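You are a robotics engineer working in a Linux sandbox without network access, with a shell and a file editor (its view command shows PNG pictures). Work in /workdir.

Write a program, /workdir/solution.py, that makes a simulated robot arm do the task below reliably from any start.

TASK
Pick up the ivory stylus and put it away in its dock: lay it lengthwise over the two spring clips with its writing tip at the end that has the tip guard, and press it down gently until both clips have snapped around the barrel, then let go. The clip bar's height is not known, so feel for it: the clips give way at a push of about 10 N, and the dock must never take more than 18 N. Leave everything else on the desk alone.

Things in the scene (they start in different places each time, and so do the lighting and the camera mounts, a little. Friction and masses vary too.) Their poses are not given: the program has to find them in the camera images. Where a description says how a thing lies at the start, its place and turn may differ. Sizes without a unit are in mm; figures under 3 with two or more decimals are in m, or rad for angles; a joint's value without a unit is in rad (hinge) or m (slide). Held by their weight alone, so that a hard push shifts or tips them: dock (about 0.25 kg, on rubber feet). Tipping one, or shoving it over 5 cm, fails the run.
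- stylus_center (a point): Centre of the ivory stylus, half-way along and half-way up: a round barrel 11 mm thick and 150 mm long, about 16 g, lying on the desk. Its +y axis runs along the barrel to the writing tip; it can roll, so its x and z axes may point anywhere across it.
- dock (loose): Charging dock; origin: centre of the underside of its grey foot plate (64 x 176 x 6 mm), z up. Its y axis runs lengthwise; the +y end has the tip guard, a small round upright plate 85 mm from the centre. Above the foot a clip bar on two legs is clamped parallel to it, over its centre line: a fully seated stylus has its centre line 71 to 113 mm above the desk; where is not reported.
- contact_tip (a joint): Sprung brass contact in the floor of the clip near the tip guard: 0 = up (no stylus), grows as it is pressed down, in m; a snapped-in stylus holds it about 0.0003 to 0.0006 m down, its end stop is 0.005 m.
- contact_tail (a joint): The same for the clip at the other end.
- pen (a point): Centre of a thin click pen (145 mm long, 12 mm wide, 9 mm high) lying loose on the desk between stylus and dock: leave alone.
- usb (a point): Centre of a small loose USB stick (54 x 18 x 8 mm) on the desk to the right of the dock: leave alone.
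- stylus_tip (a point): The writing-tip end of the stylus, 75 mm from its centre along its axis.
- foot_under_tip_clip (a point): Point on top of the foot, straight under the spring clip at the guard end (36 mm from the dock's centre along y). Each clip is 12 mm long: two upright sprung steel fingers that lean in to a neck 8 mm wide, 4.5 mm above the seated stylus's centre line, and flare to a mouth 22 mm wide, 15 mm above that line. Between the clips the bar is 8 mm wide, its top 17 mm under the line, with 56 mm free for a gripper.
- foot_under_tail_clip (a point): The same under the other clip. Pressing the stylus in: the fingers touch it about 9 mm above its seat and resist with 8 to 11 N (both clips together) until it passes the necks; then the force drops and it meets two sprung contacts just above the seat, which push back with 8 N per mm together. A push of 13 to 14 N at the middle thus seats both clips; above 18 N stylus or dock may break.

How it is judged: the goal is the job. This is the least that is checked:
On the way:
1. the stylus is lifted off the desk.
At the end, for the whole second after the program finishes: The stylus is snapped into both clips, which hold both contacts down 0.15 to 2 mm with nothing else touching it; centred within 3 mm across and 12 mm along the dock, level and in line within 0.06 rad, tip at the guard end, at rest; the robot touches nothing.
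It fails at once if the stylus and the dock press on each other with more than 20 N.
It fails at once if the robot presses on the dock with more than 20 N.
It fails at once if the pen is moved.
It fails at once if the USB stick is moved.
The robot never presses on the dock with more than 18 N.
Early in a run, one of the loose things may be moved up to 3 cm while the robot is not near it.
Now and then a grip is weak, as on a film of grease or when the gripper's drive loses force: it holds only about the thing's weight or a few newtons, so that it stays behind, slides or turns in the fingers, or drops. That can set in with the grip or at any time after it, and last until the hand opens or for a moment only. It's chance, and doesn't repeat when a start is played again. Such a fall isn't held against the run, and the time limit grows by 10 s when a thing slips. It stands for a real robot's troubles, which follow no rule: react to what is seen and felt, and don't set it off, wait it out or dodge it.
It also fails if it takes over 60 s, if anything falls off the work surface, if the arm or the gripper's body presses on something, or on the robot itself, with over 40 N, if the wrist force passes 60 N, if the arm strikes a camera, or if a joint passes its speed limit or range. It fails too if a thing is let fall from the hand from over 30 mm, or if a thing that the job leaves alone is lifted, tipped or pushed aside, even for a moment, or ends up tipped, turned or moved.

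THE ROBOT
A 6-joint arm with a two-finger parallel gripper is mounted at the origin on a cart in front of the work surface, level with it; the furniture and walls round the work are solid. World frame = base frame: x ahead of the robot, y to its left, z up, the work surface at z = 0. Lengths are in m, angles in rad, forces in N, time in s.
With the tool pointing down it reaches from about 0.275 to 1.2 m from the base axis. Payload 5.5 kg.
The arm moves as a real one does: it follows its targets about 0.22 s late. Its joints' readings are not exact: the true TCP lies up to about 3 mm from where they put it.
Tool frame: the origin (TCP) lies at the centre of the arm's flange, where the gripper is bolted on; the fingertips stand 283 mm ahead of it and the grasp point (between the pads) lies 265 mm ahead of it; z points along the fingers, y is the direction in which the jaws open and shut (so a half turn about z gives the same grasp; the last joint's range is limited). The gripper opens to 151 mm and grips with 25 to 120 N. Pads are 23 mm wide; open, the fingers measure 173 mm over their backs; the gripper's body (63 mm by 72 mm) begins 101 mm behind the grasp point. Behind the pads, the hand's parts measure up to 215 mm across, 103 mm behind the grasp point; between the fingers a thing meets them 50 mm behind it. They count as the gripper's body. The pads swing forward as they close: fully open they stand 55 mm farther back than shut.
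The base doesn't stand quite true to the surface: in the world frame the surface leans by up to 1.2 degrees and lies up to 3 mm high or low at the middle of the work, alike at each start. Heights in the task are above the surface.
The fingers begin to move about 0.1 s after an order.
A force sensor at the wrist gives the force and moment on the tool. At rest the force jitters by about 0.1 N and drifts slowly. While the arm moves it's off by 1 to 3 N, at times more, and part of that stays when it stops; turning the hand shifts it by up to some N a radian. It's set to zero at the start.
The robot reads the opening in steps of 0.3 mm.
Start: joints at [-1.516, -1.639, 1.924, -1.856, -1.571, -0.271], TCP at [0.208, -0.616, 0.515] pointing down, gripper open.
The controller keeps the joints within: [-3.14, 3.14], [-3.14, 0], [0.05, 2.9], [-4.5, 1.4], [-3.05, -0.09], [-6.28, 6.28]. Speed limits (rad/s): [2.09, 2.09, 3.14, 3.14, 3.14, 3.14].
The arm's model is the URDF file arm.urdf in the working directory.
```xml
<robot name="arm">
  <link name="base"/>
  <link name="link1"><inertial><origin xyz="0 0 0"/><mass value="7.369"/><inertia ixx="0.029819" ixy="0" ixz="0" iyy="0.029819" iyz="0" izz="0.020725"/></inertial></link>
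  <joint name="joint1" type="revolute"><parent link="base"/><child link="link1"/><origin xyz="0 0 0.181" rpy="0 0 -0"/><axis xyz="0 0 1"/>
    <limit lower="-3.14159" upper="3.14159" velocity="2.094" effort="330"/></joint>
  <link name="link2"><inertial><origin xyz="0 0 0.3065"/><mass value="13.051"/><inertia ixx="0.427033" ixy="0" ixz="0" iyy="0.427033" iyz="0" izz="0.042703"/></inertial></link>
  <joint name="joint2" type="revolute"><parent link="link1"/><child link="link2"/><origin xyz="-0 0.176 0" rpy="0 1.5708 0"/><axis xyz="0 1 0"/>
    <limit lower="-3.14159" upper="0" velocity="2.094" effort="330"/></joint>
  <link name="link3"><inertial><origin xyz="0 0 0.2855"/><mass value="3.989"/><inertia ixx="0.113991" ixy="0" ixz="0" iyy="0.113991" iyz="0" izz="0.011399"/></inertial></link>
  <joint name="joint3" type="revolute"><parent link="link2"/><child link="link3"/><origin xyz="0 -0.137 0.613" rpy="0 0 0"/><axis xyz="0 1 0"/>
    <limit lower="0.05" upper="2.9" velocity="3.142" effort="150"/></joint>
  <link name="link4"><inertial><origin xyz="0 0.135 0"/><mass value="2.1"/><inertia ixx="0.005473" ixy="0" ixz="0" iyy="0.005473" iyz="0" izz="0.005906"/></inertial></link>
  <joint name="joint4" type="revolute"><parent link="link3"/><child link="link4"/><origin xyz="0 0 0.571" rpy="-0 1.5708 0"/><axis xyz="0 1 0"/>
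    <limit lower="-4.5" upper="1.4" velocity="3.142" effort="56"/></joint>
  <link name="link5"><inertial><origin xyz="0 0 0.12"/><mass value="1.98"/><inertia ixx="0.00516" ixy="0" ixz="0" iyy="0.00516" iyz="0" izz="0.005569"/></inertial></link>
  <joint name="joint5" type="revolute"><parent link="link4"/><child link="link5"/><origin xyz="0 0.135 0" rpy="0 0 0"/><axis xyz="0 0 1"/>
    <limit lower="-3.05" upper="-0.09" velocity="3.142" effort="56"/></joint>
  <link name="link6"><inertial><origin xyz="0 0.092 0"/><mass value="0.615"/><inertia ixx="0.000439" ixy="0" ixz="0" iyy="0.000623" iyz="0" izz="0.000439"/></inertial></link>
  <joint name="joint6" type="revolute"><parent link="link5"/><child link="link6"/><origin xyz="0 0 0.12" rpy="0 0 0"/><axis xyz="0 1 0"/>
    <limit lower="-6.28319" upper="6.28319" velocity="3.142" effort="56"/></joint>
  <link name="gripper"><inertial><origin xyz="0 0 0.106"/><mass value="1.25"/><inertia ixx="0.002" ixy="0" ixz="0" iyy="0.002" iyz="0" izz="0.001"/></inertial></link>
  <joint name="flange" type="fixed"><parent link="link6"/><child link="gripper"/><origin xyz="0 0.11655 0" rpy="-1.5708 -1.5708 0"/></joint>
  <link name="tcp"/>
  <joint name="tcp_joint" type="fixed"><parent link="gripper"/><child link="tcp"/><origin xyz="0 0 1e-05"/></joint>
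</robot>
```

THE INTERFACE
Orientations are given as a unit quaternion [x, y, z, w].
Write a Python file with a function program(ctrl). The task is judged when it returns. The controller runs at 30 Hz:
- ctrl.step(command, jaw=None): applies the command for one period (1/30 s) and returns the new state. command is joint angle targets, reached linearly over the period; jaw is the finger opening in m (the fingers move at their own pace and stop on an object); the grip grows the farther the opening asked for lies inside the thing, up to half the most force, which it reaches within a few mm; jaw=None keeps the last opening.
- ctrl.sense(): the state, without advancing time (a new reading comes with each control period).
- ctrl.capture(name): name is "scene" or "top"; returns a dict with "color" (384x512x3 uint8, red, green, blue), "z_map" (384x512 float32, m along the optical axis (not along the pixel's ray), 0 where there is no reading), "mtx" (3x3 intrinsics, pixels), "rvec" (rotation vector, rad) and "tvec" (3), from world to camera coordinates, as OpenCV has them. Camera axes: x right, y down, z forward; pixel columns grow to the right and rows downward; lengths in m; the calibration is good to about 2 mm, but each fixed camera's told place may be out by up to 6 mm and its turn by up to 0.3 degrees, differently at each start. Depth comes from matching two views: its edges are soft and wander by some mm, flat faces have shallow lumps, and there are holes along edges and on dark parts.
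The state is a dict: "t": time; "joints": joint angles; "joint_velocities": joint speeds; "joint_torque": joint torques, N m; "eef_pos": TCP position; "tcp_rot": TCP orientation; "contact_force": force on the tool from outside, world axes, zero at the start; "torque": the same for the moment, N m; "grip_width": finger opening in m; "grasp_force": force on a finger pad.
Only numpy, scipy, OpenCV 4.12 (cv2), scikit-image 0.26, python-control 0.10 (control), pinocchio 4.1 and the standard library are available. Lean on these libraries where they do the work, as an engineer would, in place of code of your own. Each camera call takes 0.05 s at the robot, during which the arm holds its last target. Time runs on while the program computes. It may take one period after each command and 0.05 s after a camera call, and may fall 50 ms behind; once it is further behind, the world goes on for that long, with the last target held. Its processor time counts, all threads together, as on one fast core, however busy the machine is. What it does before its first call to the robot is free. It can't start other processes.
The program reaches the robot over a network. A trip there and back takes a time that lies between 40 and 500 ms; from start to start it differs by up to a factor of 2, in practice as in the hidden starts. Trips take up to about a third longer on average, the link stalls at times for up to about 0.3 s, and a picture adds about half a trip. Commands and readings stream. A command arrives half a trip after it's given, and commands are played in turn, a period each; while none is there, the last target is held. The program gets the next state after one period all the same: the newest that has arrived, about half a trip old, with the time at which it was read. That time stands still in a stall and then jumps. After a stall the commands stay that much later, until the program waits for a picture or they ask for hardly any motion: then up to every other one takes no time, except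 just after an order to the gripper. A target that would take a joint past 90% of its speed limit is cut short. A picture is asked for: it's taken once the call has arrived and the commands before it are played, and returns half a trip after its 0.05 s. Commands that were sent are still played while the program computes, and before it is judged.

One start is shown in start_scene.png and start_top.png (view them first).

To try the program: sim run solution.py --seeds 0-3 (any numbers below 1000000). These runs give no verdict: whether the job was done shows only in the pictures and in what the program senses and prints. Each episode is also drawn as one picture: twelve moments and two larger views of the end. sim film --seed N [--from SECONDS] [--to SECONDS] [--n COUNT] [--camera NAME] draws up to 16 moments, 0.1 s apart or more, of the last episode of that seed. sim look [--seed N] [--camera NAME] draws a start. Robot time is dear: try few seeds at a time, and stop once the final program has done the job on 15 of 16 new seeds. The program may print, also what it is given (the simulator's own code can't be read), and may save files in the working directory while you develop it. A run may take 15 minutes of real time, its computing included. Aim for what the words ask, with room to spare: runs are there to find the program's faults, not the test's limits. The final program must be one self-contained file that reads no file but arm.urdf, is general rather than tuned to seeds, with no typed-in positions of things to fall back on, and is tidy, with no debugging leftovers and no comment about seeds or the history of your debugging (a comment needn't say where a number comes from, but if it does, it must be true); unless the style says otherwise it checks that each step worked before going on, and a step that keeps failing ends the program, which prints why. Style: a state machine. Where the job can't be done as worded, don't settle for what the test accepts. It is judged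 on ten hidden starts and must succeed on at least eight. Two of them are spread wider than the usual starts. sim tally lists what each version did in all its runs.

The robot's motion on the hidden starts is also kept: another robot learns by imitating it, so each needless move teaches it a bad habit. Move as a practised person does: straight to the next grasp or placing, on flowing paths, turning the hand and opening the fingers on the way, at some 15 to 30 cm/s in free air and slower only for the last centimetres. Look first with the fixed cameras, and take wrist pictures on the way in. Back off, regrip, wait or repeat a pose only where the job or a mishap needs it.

View /workdir/start_scene.png

View /workdir/start_top.png

```bash
cd /workdir; ls -la; sim --help; sim run --help; sim look --help; sim film --help; nproc; python -V
```

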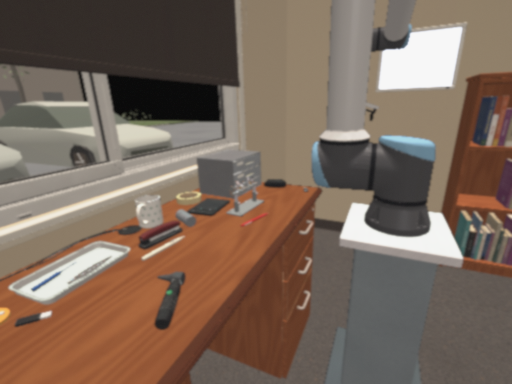

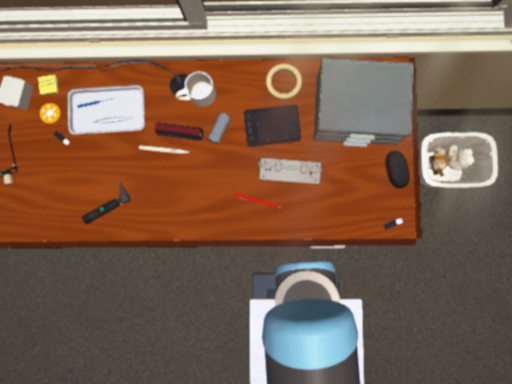

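```text
total 464
drwxr-xr-x  3 agent agent   4096 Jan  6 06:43 .
drwxr-xr-x 23 root  root    4096 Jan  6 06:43 ..
-rw-r--r--  1 agent agent   2861 Jan  1  1970 arm.urdf
drwxr-xr-x  2 agent agent   4096 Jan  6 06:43 pics
-rw-r--r--  1 agent agent 213508 Jan  1  1970 start_scene.png
-rw-r--r--  1 agent agent 240354 Jan  1  1970 start_top.png
usage: sim [-h] {run,look,film,tally} ...

positional arguments:
  {run,look,film,tally}

options:
  -h, --help            show this help message and exit
usage: sim run [-h] [--seeds SEEDS] [--film] program

positional arguments:
  program

options:
  -h, --help     show this help message and exit
  --seeds SEEDS
  --film
usage: sim look [-h] [--seed SEED] [--camera CAMERA]

options:
  -h, --help       show this help message and exit
  --seed SEED
  --camera CAMERA
usage: sim film [-h] [--seed SEED] [--from START] [--to STOP] [--n N]
                [--camera CAMERA]

options:
  -h, --help       show this help message and exit
  --seed SEED
  --from START
  --to STOP
  --n N
  --camera CAMERA
4
Python 3.13.15
```

```bash
cd /workdir; mkdir -p data; cat > grab.py <<'E'
import numpy as np, pickle, glob, time
def program(ctrl):
    s=ctrl.sense(); print(s)
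    out={'s':s}
    for k in range(3):
        for n in ('top','scene'):
            out[n,k]=ctrl.capture(n); print(n, ctrl.sense()['t'])
    i=len(glob.glob('data/g*.pkl'))
    name='data/g%d.pkl'%(time.time()*1000)
    pickle.dump(out,open(name,'wb')); print(name)
E
sim run grab.py --seeds 0-7; ls data pics; python -c "import matplotlib" 
```

```text
seed 0: ran (2.82 s)
  peaks (forces smoothed over 0.04 s; joint_speed as a share of its limit): {'wrist_N': 0.04, 'joint_speed': 0.0}
  printed:
    {'t': 0.0, 'joints': array([-1.51600158, -1.63870057,  1.92420269, -1.8562995 , -1.57080043,
           -0.2710041 ]), 'joint_velocities': array([ 0.00095558, -0.00029059, -0.00062426, -0.00065159, -0.00075986,
            0.0001528 ]), 'joint_torque': array([-3.20004678e-01, -3.94894290e+01, -4.73231972e+01, -4.59877615e+00,
           -1.06474067e-02,  1.71123379e-02]), 'eef_pos': array([ 0.20803876, -0.61582346,  0.51520937]), 'tcp_rot': array([ 8.12424059e-01, -5.83067018e-01, -1.26975427e-06,  1.69763197e-06]), 'contact_force': array([0., 0., 0.]), 'torque': array([-7.98158269e-05, -1.12303418e-03,  6.79335057e-04]), 'grasp_force': 0.0, 'grip_width': 0.150699}
    top 0.1833
    scene 0.4417
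    top 0.6917
    scene 0.9417
    top 1.1917
    scene 1.45
    data/g1799217856588.pkl
seed 1: ran (3.12 s)
  peaks (forces smoothed over 0.04 s; joint_speed as a share of its limit): {'wrist_N': 0.04, 'joint_speed': 0.0}
  printed:
    {'t': 0.0, 'joints': array([-1.51599979, -1.63869892,  1.92420018, -1.85630128, -1.57079993,
           -0.27099935]), 'joint_velocities': array([ 0.00013835,  0.0002855 , -0.00044996, -0.00020892,  0.00151424,
            0.00118396]), 'joint_torque': array([-3.10854259e-01, -3.95447615e+01, -4.73023128e+01, -4.59250967e+00,
            3.59810907e-02,  3.95283612e-02]), 'eef_pos': array([ 0.20804001, -0.61582454,  0.51521023]), 'tcp_rot': array([ 8.12423199e-01, -5.83068218e-01, -2.43380861e-07,  2.56933340e-06]), 'contact_force': array([0., 0., 0.]), 'torque': array([0.01301661, 0.00867724, 0.0049048 ]), 'grasp_force': 0.0, 'grip_width': 0.150699}
    top 0.2167
    scene 0.5167
    top 0.825
    scene 1.1333
    top 1.425
    scene 1.7333
    data/g1799217856500.pkl
seed 2: ran (3.31 s)
  peaks (forces smoothed over 0.04 s; joint_speed as a share of its limit): {'wrist_N': 0.04, 'joint_speed': 0.0}
  printed:
    {'t': 0.0, 'joints': array([-1.51599737, -1.63869886,  1.92420134, -1.85629966, -1.57080188,
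           -0.27099791]), 'joint_velocities': array([-9.02096809e-06, -4.52347543e-04,  1.31072830e-03,  2.66653772e-04,
            9.41609918e-04, -7.16176016e-04]), 'joint_torque': array([-3.19853091e-01, -3.95819567e+01, -4.73248462e+01, -4.59961734e+00,
           -6.81858149e-03, -3.01616297e-02]), 'eef_pos': array([ 0.20804124, -0.61582356,  0.51520923]), 'tcp_rot': array([ 8.12423483e-01, -5.83067821e-01, -1.89272195e-06,  2.07655732e-06]), 'contact_force': array([0., 0., 0.]), 'torque': array([-0.00019982,  0.00189103,  0.00142601]), 'grasp_force': 0.0, 'grip_width': 0.150699}
    top 0.2417
    scene 0.575
    top 0.9167
    scene 1.2417
    top 1.575
    scene 1.9167
    data/g1799217857824.pkl
seed 3: ran (3.24 s)
  peaks (forces smoothed over 0.04 s; joint_speed as a share of its limit): {'wrist_N': 0.04, 'joint_speed': 0.0}
  printed:
    {'t': 0.0, 'joints': array([-1.51599911, -1.63869919,  1.92419954, -1.85629987, -1.57079751,
           -0.2710003 ]), 'joint_velocities': array([-2.03643102e-04,  6.67643071e-04,  6.88543939e-04,  5.01900387e-04,
           -7.93209945e-06, -4.38651234e-04]), 'joint_torque': array([-3.55169984e-01, -3.96444482e+01, -4.73343525e+01, -4.55227725e+00,
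            1.30933969e-02, -5.81739988e-03]), 'eef_pos': array([ 0.2080407 , -0.61582431,  0.51521065]), 'tcp_rot': array([ 8.12423671e-01, -5.83067559e-01,  5.36422257e-07,  1.61148821e-06]), 'contact_force': array([0., 0., 0.]), 'torque': array([-0.01024725,  0.001605  ,  0.00781174]), 'grasp_force': 0.0, 'grip_width': 0.150699}
    top 0.225
    scene 0.55
    top 0.875
    scene 1.2083
    top 1.5333
    scene 1.85
    data/g1799217856861.pkl
seed 4: ran (2.69 s)
  peaks (forces smoothed over 0.04 s; joint_speed as a share of its limit): {'wrist_N': 0.04, 'joint_speed': 0.0}
  printed:
    {'t': 0.0, 'joints': array([-1.51599937, -1.63869885,  1.92420083, -1.85629843, -1.57079955,
           -0.27100042]), 'joint_velocities': array([ 0.00023546,  0.00035702,  0.00022307, -0.00068725, -0.00031992,
            0.00043391]), 'joint_torque': array([-3.27211971e-01, -3.96146965e+01, -4.73345415e+01, -4.58288389e+00,
           -4.45552559e-02, -2.28569696e-02]), 'eef_pos': array([ 0.20804028, -0.61582396,  0.51520941]), 'tcp_rot': array([ 8.12423633e-01, -5.83067612e-01, -1.21858175e-06,  1.05795507e-06]), 'contact_force': array([0., 0., 0.]), 'torque': array([ 0.00181778, -0.00339986,  0.01590967]), 'grasp_force': 0.0, 'grip_width': 0.150699}
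    top 0.175
    scene 0.4
    top 0.6333
    scene 0.8667
    top 1.1
    scene 1.3333
    data/g1799217871395.pkl
seed 5: ran (2.78 s)
  peaks (forces smoothed over 0.04 s; joint_speed as a share of its limit): {'wrist_N': 0.04, 'joint_speed': 0.0}
  printed:
    {'t': 0.0, 'joints': array([-1.51599898, -1.63870075,  1.92420036, -1.85630261, -1.57079921,
           -0.27100267]), 'joint_velocities': array([ 6.85748671e-04,  1.32440475e-03, -1.69400764e-05, -1.21452180e-03,
            5.89756733e-04,  1.34215880e-04]), 'joint_torque': array([-3.23038150e-01, -3.96920334e+01, -4.73768059e+01, -4.56343526e+00,
           -5.58805244e-02,  1.98787958e-02]), 'eef_pos': array([ 0.20804056, -0.61582386,  0.51521141]), 'tcp_rot': array([ 8.12424404e-01, -5.83066538e-01,  9.65660788e-07,  3.50194743e-06]), 'contact_force': array([0., 0., 0.]), 'torque': array([-0.01531132, -0.00538516, -0.00130627]), 'grasp_force': 0.0, 'grip_width': 0.150699}
    top 0.1833
    scene 0.4333
    top 0.675
    scene 0.925
    top 1.1667
    scene 1.4167
    data/g1799217872262.pkl
seed 6: ran (2.87 s)
  peaks (forces smoothed over 0.04 s; joint_speed as a share of its limit): {'wrist_N': 0.04, 'joint_speed': 0.0}
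  printed:
    {'t': 0.0, 'joints': array([-1.51600175, -1.63870105,  1.9242003 , -1.85630064, -1.57080248,
           -0.27099822]), 'joint_velocities': array([-0.00027425,  0.00109608,  0.00064628, -0.00078056, -0.00015308,
            0.00052208]), 'joint_torque': array([-3.40333183e-01, -3.96191501e+01, -4.73276381e+01, -4.54334066e+00,
            3.35648273e-02,  1.91022862e-02]), 'eef_pos': array([ 0.20803846, -0.61582415,  0.51521141]), 'tcp_rot': array([ 8.12422299e-01, -5.83069471e-01, -8.10194303e-07,  3.89859698e-06]), 'contact_force': array([0., 0., 0.]), 'torque': array([ 0.0018938 , -0.01024658,  0.00706539]), 'grasp_force': 0.0, 'grip_width': 0.150699}
    top 0.1917
    scene 0.4583
    top 0.7167
    scene 0.9833
    top 1.2417
    scene 1.5
    data/g1799217873177.pkl
seed 7: ran (2.52 s)
  peaks (forces smoothed over 0.04 s; joint_speed as a share of its limit): {'wrist_N': 0.04, 'joint_speed': 0.0}
  printed:
    {'t': 0.0, 'joints': array([-1.51600109, -1.63869879,  1.92419992, -1.8563033 , -1.57079954,
           -0.27100209]), 'joint_velocities': array([-1.06632673e-04,  1.21816332e-04,  6.21654416e-04, -5.33077885e-05,
            1.20545525e-03, -5.30320761e-04]), 'joint_torque': array([-3.28307644e-01, -3.95715755e+01, -4.73618395e+01, -4.50309908e+00,
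           -3.91510626e-02, -5.84481172e-02]), 'eef_pos': array([ 0.20803927, -0.61582516,  0.51521056]), 'tcp_rot': array([ 8.12423619e-01, -5.83067631e-01,  5.79009572e-07,  3.28167320e-06]), 'contact_force': array([0., 0., 0.]), 'torque': array([ 0.01207482, -0.00420877, -0.01114873]), 'grasp_force': 0.0, 'grip_width': 0.150699}
    top 0.15
    scene 0.3583
    top 0.5583
    scene 0.7667
    top 0.9667
    scene 1.1667
    data/g1799217873382.pkl
8 run
data:
g1799217856500.pkl
g1799217856588.pkl
g1799217856861.pkl
g1799217857824.pkl
g1799217871395.pkl
g1799217872262.pkl
g1799217873177.pkl
g1799217873382.pkl

pics:
```

```bash
cd /workdir; i=0; for n in 6588 6500 7824 6861; do mv data/g179921785$n.pkl data/s$i.pkl; i=$((i+1)); done; for n in 1395 2262 3177 3382; do mv data/g179921787$n.pkl data/s$i.pkl; i=$((i+1)); done
cat > v.py <<'E'
import pickle,numpy as np,cv2
np.set_printoptions(precision=4,suppress=True)
D=[pickle.load(open(f'data/s{i}.pkl','rb')) for i in range(8)]
for n in('top','scene'):
    for d in D[:3]:
        c=d[n,0];R=cv2.Rodrigues(np.array(c['rvec']))[0];print(n,c['mtx'].ravel(),-R.T@c['tvec'],R[2])
        print(np.abs(d[n,0]['color'].astype(int)-d[n,1]['color']).mean(), np.median(np.abs(d[n,0]['z_map']-d[n,1]['z_map'])))
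cv2.imwrite('pics/a.png',np.vstack([np.hstack([cv2.resize(D[i*2+j]['top',0]['color'][30:270,:,::-1],None,fx=1.7,fy=1.7) for j in range(2)]) for i in range(4)]))
cv2.imwrite('pics/b.png',np.vstack([np.hstack([cv2.resize(D[i*2+j]['scene',0]['color'][140:310,40:360,::-1],None,fx=2.5,fy=2.5,interpolation=cv2.INTER_CUBIC) for j in range(2)]) for i in range(4)]))
E
python v.py
```

View /workdir/pics/a.png

View /workdir/pics/b.png

```text
top [488.4848   0.     261.6544   0.     488.4848 187.1528   0.       0.
   1.    ] [0.349  0.106  1.4028] [ 0.089   0.0098 -0.996 ]
0.8637525770399306 0.0036814213
top [488.4848   0.     261.6544   0.     488.4848 187.1528   0.       0.
   1.    ] [0.3488 0.0953 1.3982] [ 0.0644  0.0048 -0.9979]
0.8809221055772569 0.0036962032
top [488.4848   0.     261.6544   0.     488.4848 187.1528   0.       0.
   1.    ] [0.3351 0.0875 1.427 ] [ 0.086   0.0141 -0.9962]
0.8751610649956597 0.003826201
scene [269.108    0.     256.0988   0.     269.108  195.5908   0.       0.
   1.    ] [0.0498 0.8852 0.3782] [ 0.4118 -0.8566 -0.311 ]
0.5074988471137153 0.0017793775
scene [269.108    0.     256.0988   0.     269.108  195.5908   0.       0.
   1.    ] [0.066  0.9036 0.3811] [ 0.4397 -0.8393 -0.3196]
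0.5040096706814237 0.0017194152
scene [269.108    0.     256.0988   0.     269.108  195.5908   0.       0.
   1.    ] [0.0452 0.8848 0.3868] [ 0.4261 -0.8446 -0.3241]
0.5251244439019097 0.0017769337
```

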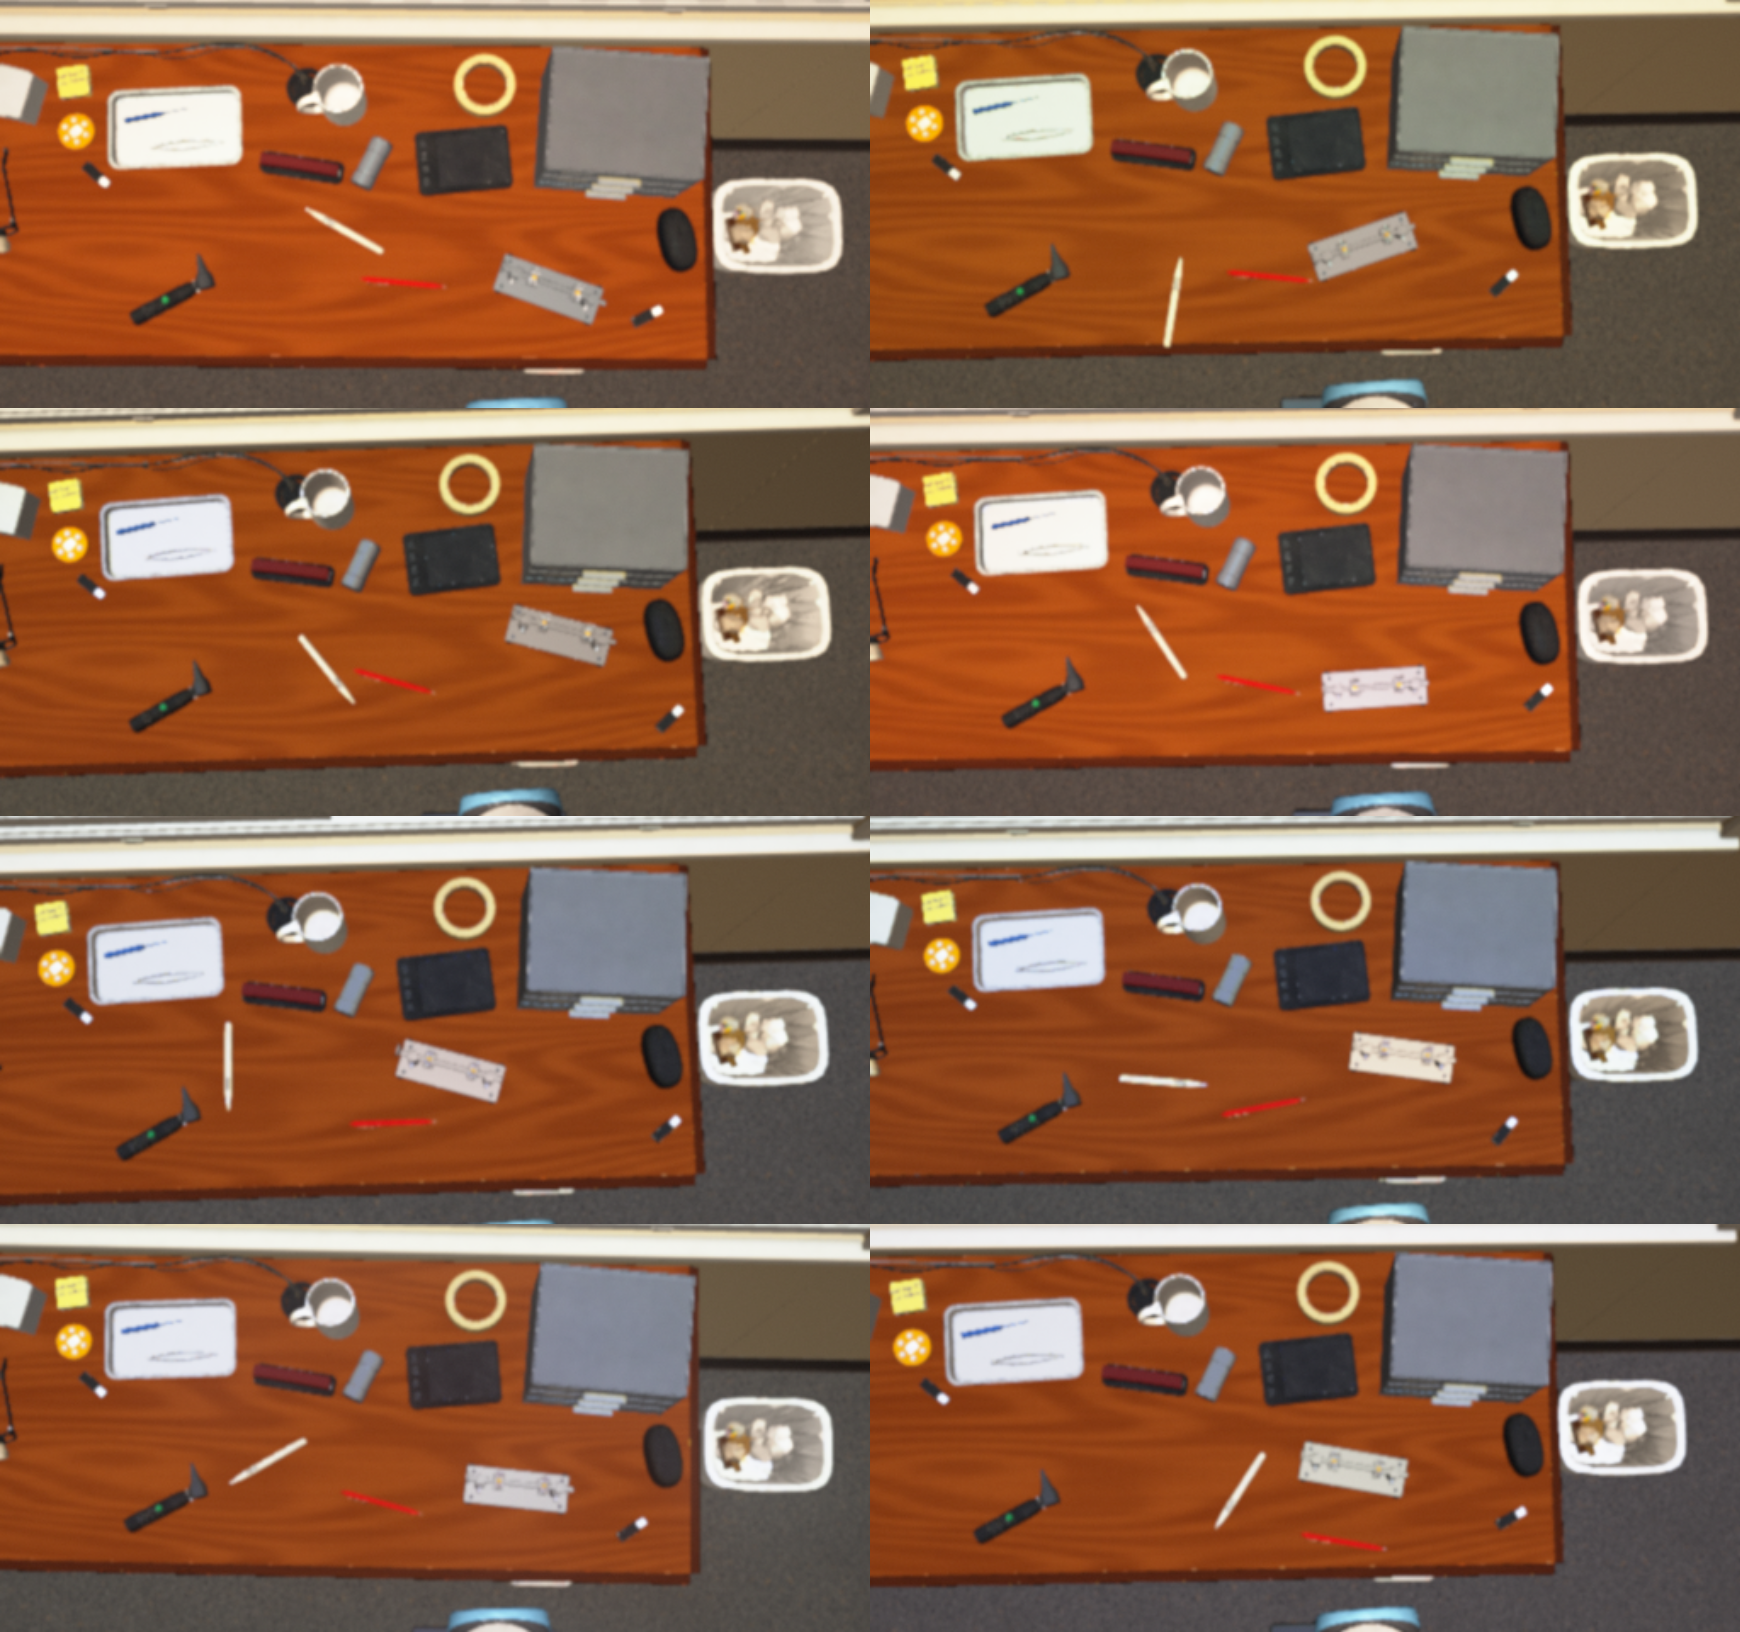

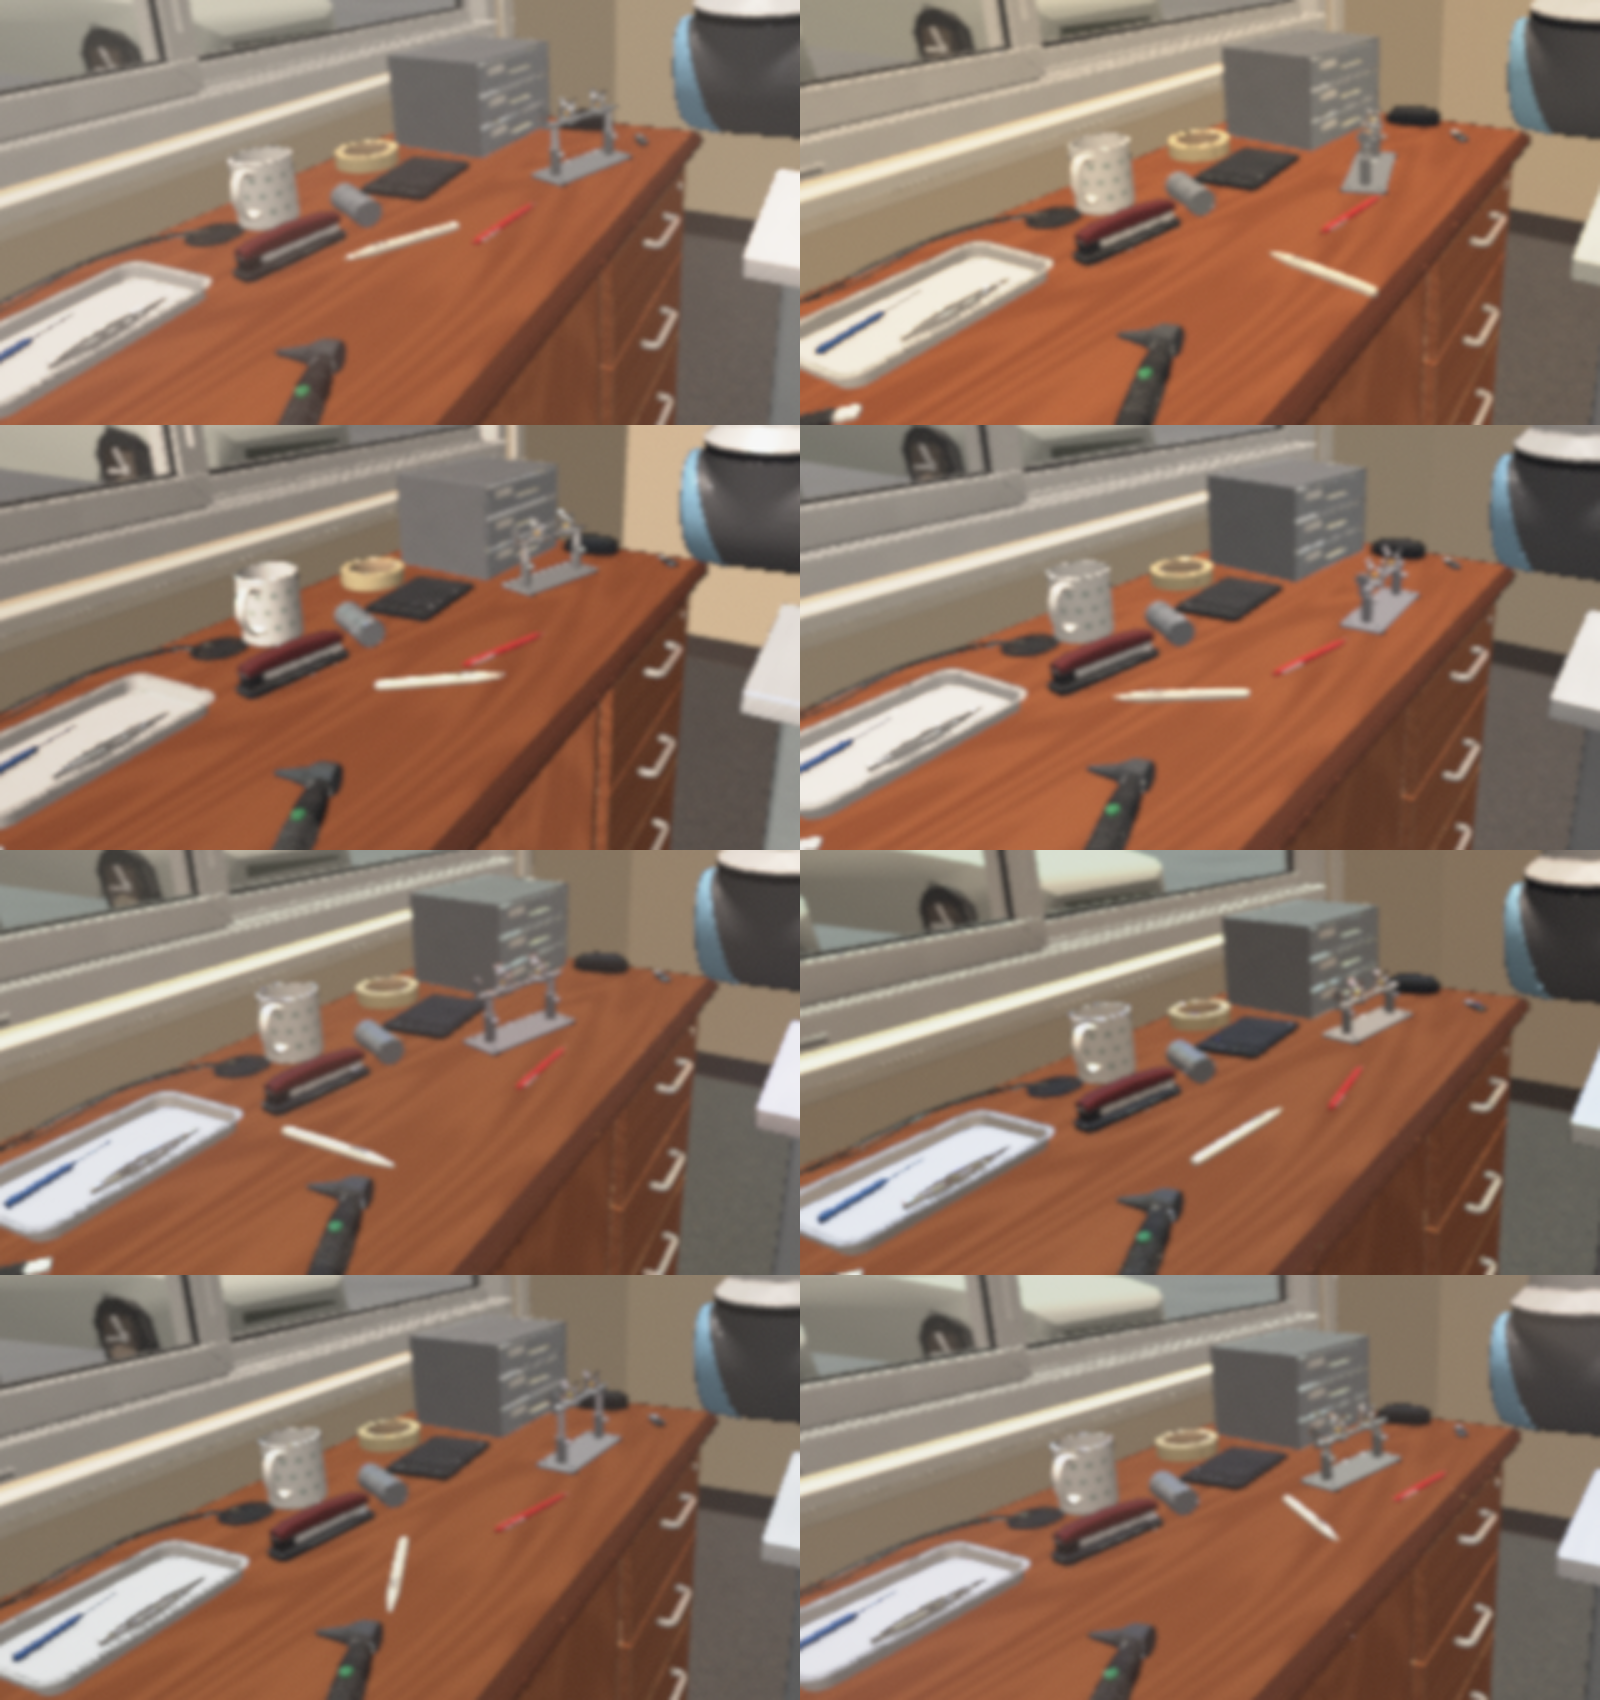

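```bash
cd /workdir; cat > v2.py <<'E'
import pickle,numpy as np,cv2
np.set_printoptions(precision=4,suppress=True)
D=[pickle.load(open(f'data/s{i}.pkl','rb')) for i in range(8)]
def cloud(c):
    R=cv2.Rodrigues(np.array(c['rvec']))[0];K=c['mtx'];v,u=np.mgrid[:384,:512];z=c['z_map']
    P=np.stack([(u-K[0,2])/K[0,0]*z,(v-K[1,2])/K[1,1]*z,z],-1)
    P=(P-c['tvec'])@R;P[z==0]=np.nan;return P
ct=[(550,290),(1362-870,245),(560,635-408),(1375-870,688-408),(450,1070-816),(1402-870,1057-816),(517,1488-1224),(1353-870,1468-1224)]
cs=[(582,140),(568,150),(550,125),(580,165),(520,155),(568,160),(580,150),(552,170)]
rows=[]
def hm(z):return cv2.applyColorMap(np.nan_to_num(np.clip((z+.02)/.15,0,1)*255).astype('u1'),cv2.COLORMAP_TURBO)
for d,(u,v),(a,b) in zip(D,ct,cs):
    u=int(u/1.7);v=int(v/1.7+30);a=int(a/2.5+40);b=int(b/2.5+140)
    im=np.mean([d['top',k]['color'] for k in range(3)],0).astype('u1')[...,::-1]
    P=cloud(d['top',0]); Q=cloud(d['scene',0])
    im2=np.mean([d['scene',k]['color'] for k in range(3)],0).astype('u1')[...,::-1]
    f=lambda x,i=cv2.INTER_CUBIC:cv2.resize(x,None,fx=6,fy=6,interpolation=i)
    s=np.s_[v-24:v+24,u-42:u+42];s2=np.s_[b-24:b+24,a-30:a+30]
    rows.append(np.hstack([f(im[s]),f(hm(P[s][...,2]),0),f(im2[s2]),f(hm(Q[s2][...,2]),0)]))
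    for X in (P,Q):
        m=(X[...,0]>.36)&(X[...,0]<.7)&(abs(X[...,1]-.1)<.5)&(abs(X[...,2])<.02);p=X[m]
        for it in range(5):
            A=np.c_[p[:,0]-.5,p[:,1],np.ones(len(p))];co=np.linalg.lstsq(A,p[:,2],rcond=None)[0];r=A@co-p[:,2];p=p[abs(r)<2.2*r.std()]
        print(co,r.std(),end=' ')
    print(P[v,u])
cv2.imwrite('pics/a.png',np.vstack(rows[:4]));cv2.imwrite('pics/b.png',np.vstack(rows[4:]))
cv2.imwrite('pics/c.png',cv2.resize(np.hstack([hm(P[...,2]),hm(Q[...,2])]),None,fx=1.8,fy=1.8,interpolation=0))
E
python v2.py
```

View /workdir/pics/a.png

View /workdir/pics/b.png

View /workdir/pics/c.png

```text
[0.0045 0.0107 0.0046] 0.0032372262063698775 [-0.0044  0.0157 -0.0004] 0.0010068655461861653 [ 0.4364 -0.0542  0.02  ]
[ 0.004   0.0145 -0.0018] 0.0032803811578627383 [ 0.0009  0.0146 -0.0033] 0.001079866438736906 [0.47   0.0258 0.0597]
[0.0067 0.0125 0.0055] 0.0032100160127652663 [ 0.002   0.0161 -0.0062] 0.0011261180397010124 [ 0.5222 -0.091   0.0093]
[0.0037 0.0067 0.0053] 0.003324346350268944 [0.002  0.0085 0.0024] 0.0010505371007795987 [0.4286 0.0075 0.0565]
[ 0.0039  0.0122 -0.0002] 0.0033096327736226727 [-0.0035  0.0087  0.0047] 0.0010567455708089919 [0.5015 0.0923 0.015 ]
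[ 0.0066  0.0101 -0.0045] 0.0034350835209145613 [-0.0028  0.0088  0.0042] 0.0010398508513736705 [ 0.5067 -0.0424  0.0244]
[0.0069 0.0072 0.0045] 0.0032520481905359833 [0.0013 0.0124 0.0048] 0.0010774291797091067 [ 0.4582 -0.0234  0.0218]
[ 0.0084  0.0094 -0.0003] 0.0031710041418776744 [-0.0019  0.0122 -0.0018] 0.0010536825323643445 [0.4821 0.0187 0.0421]
```

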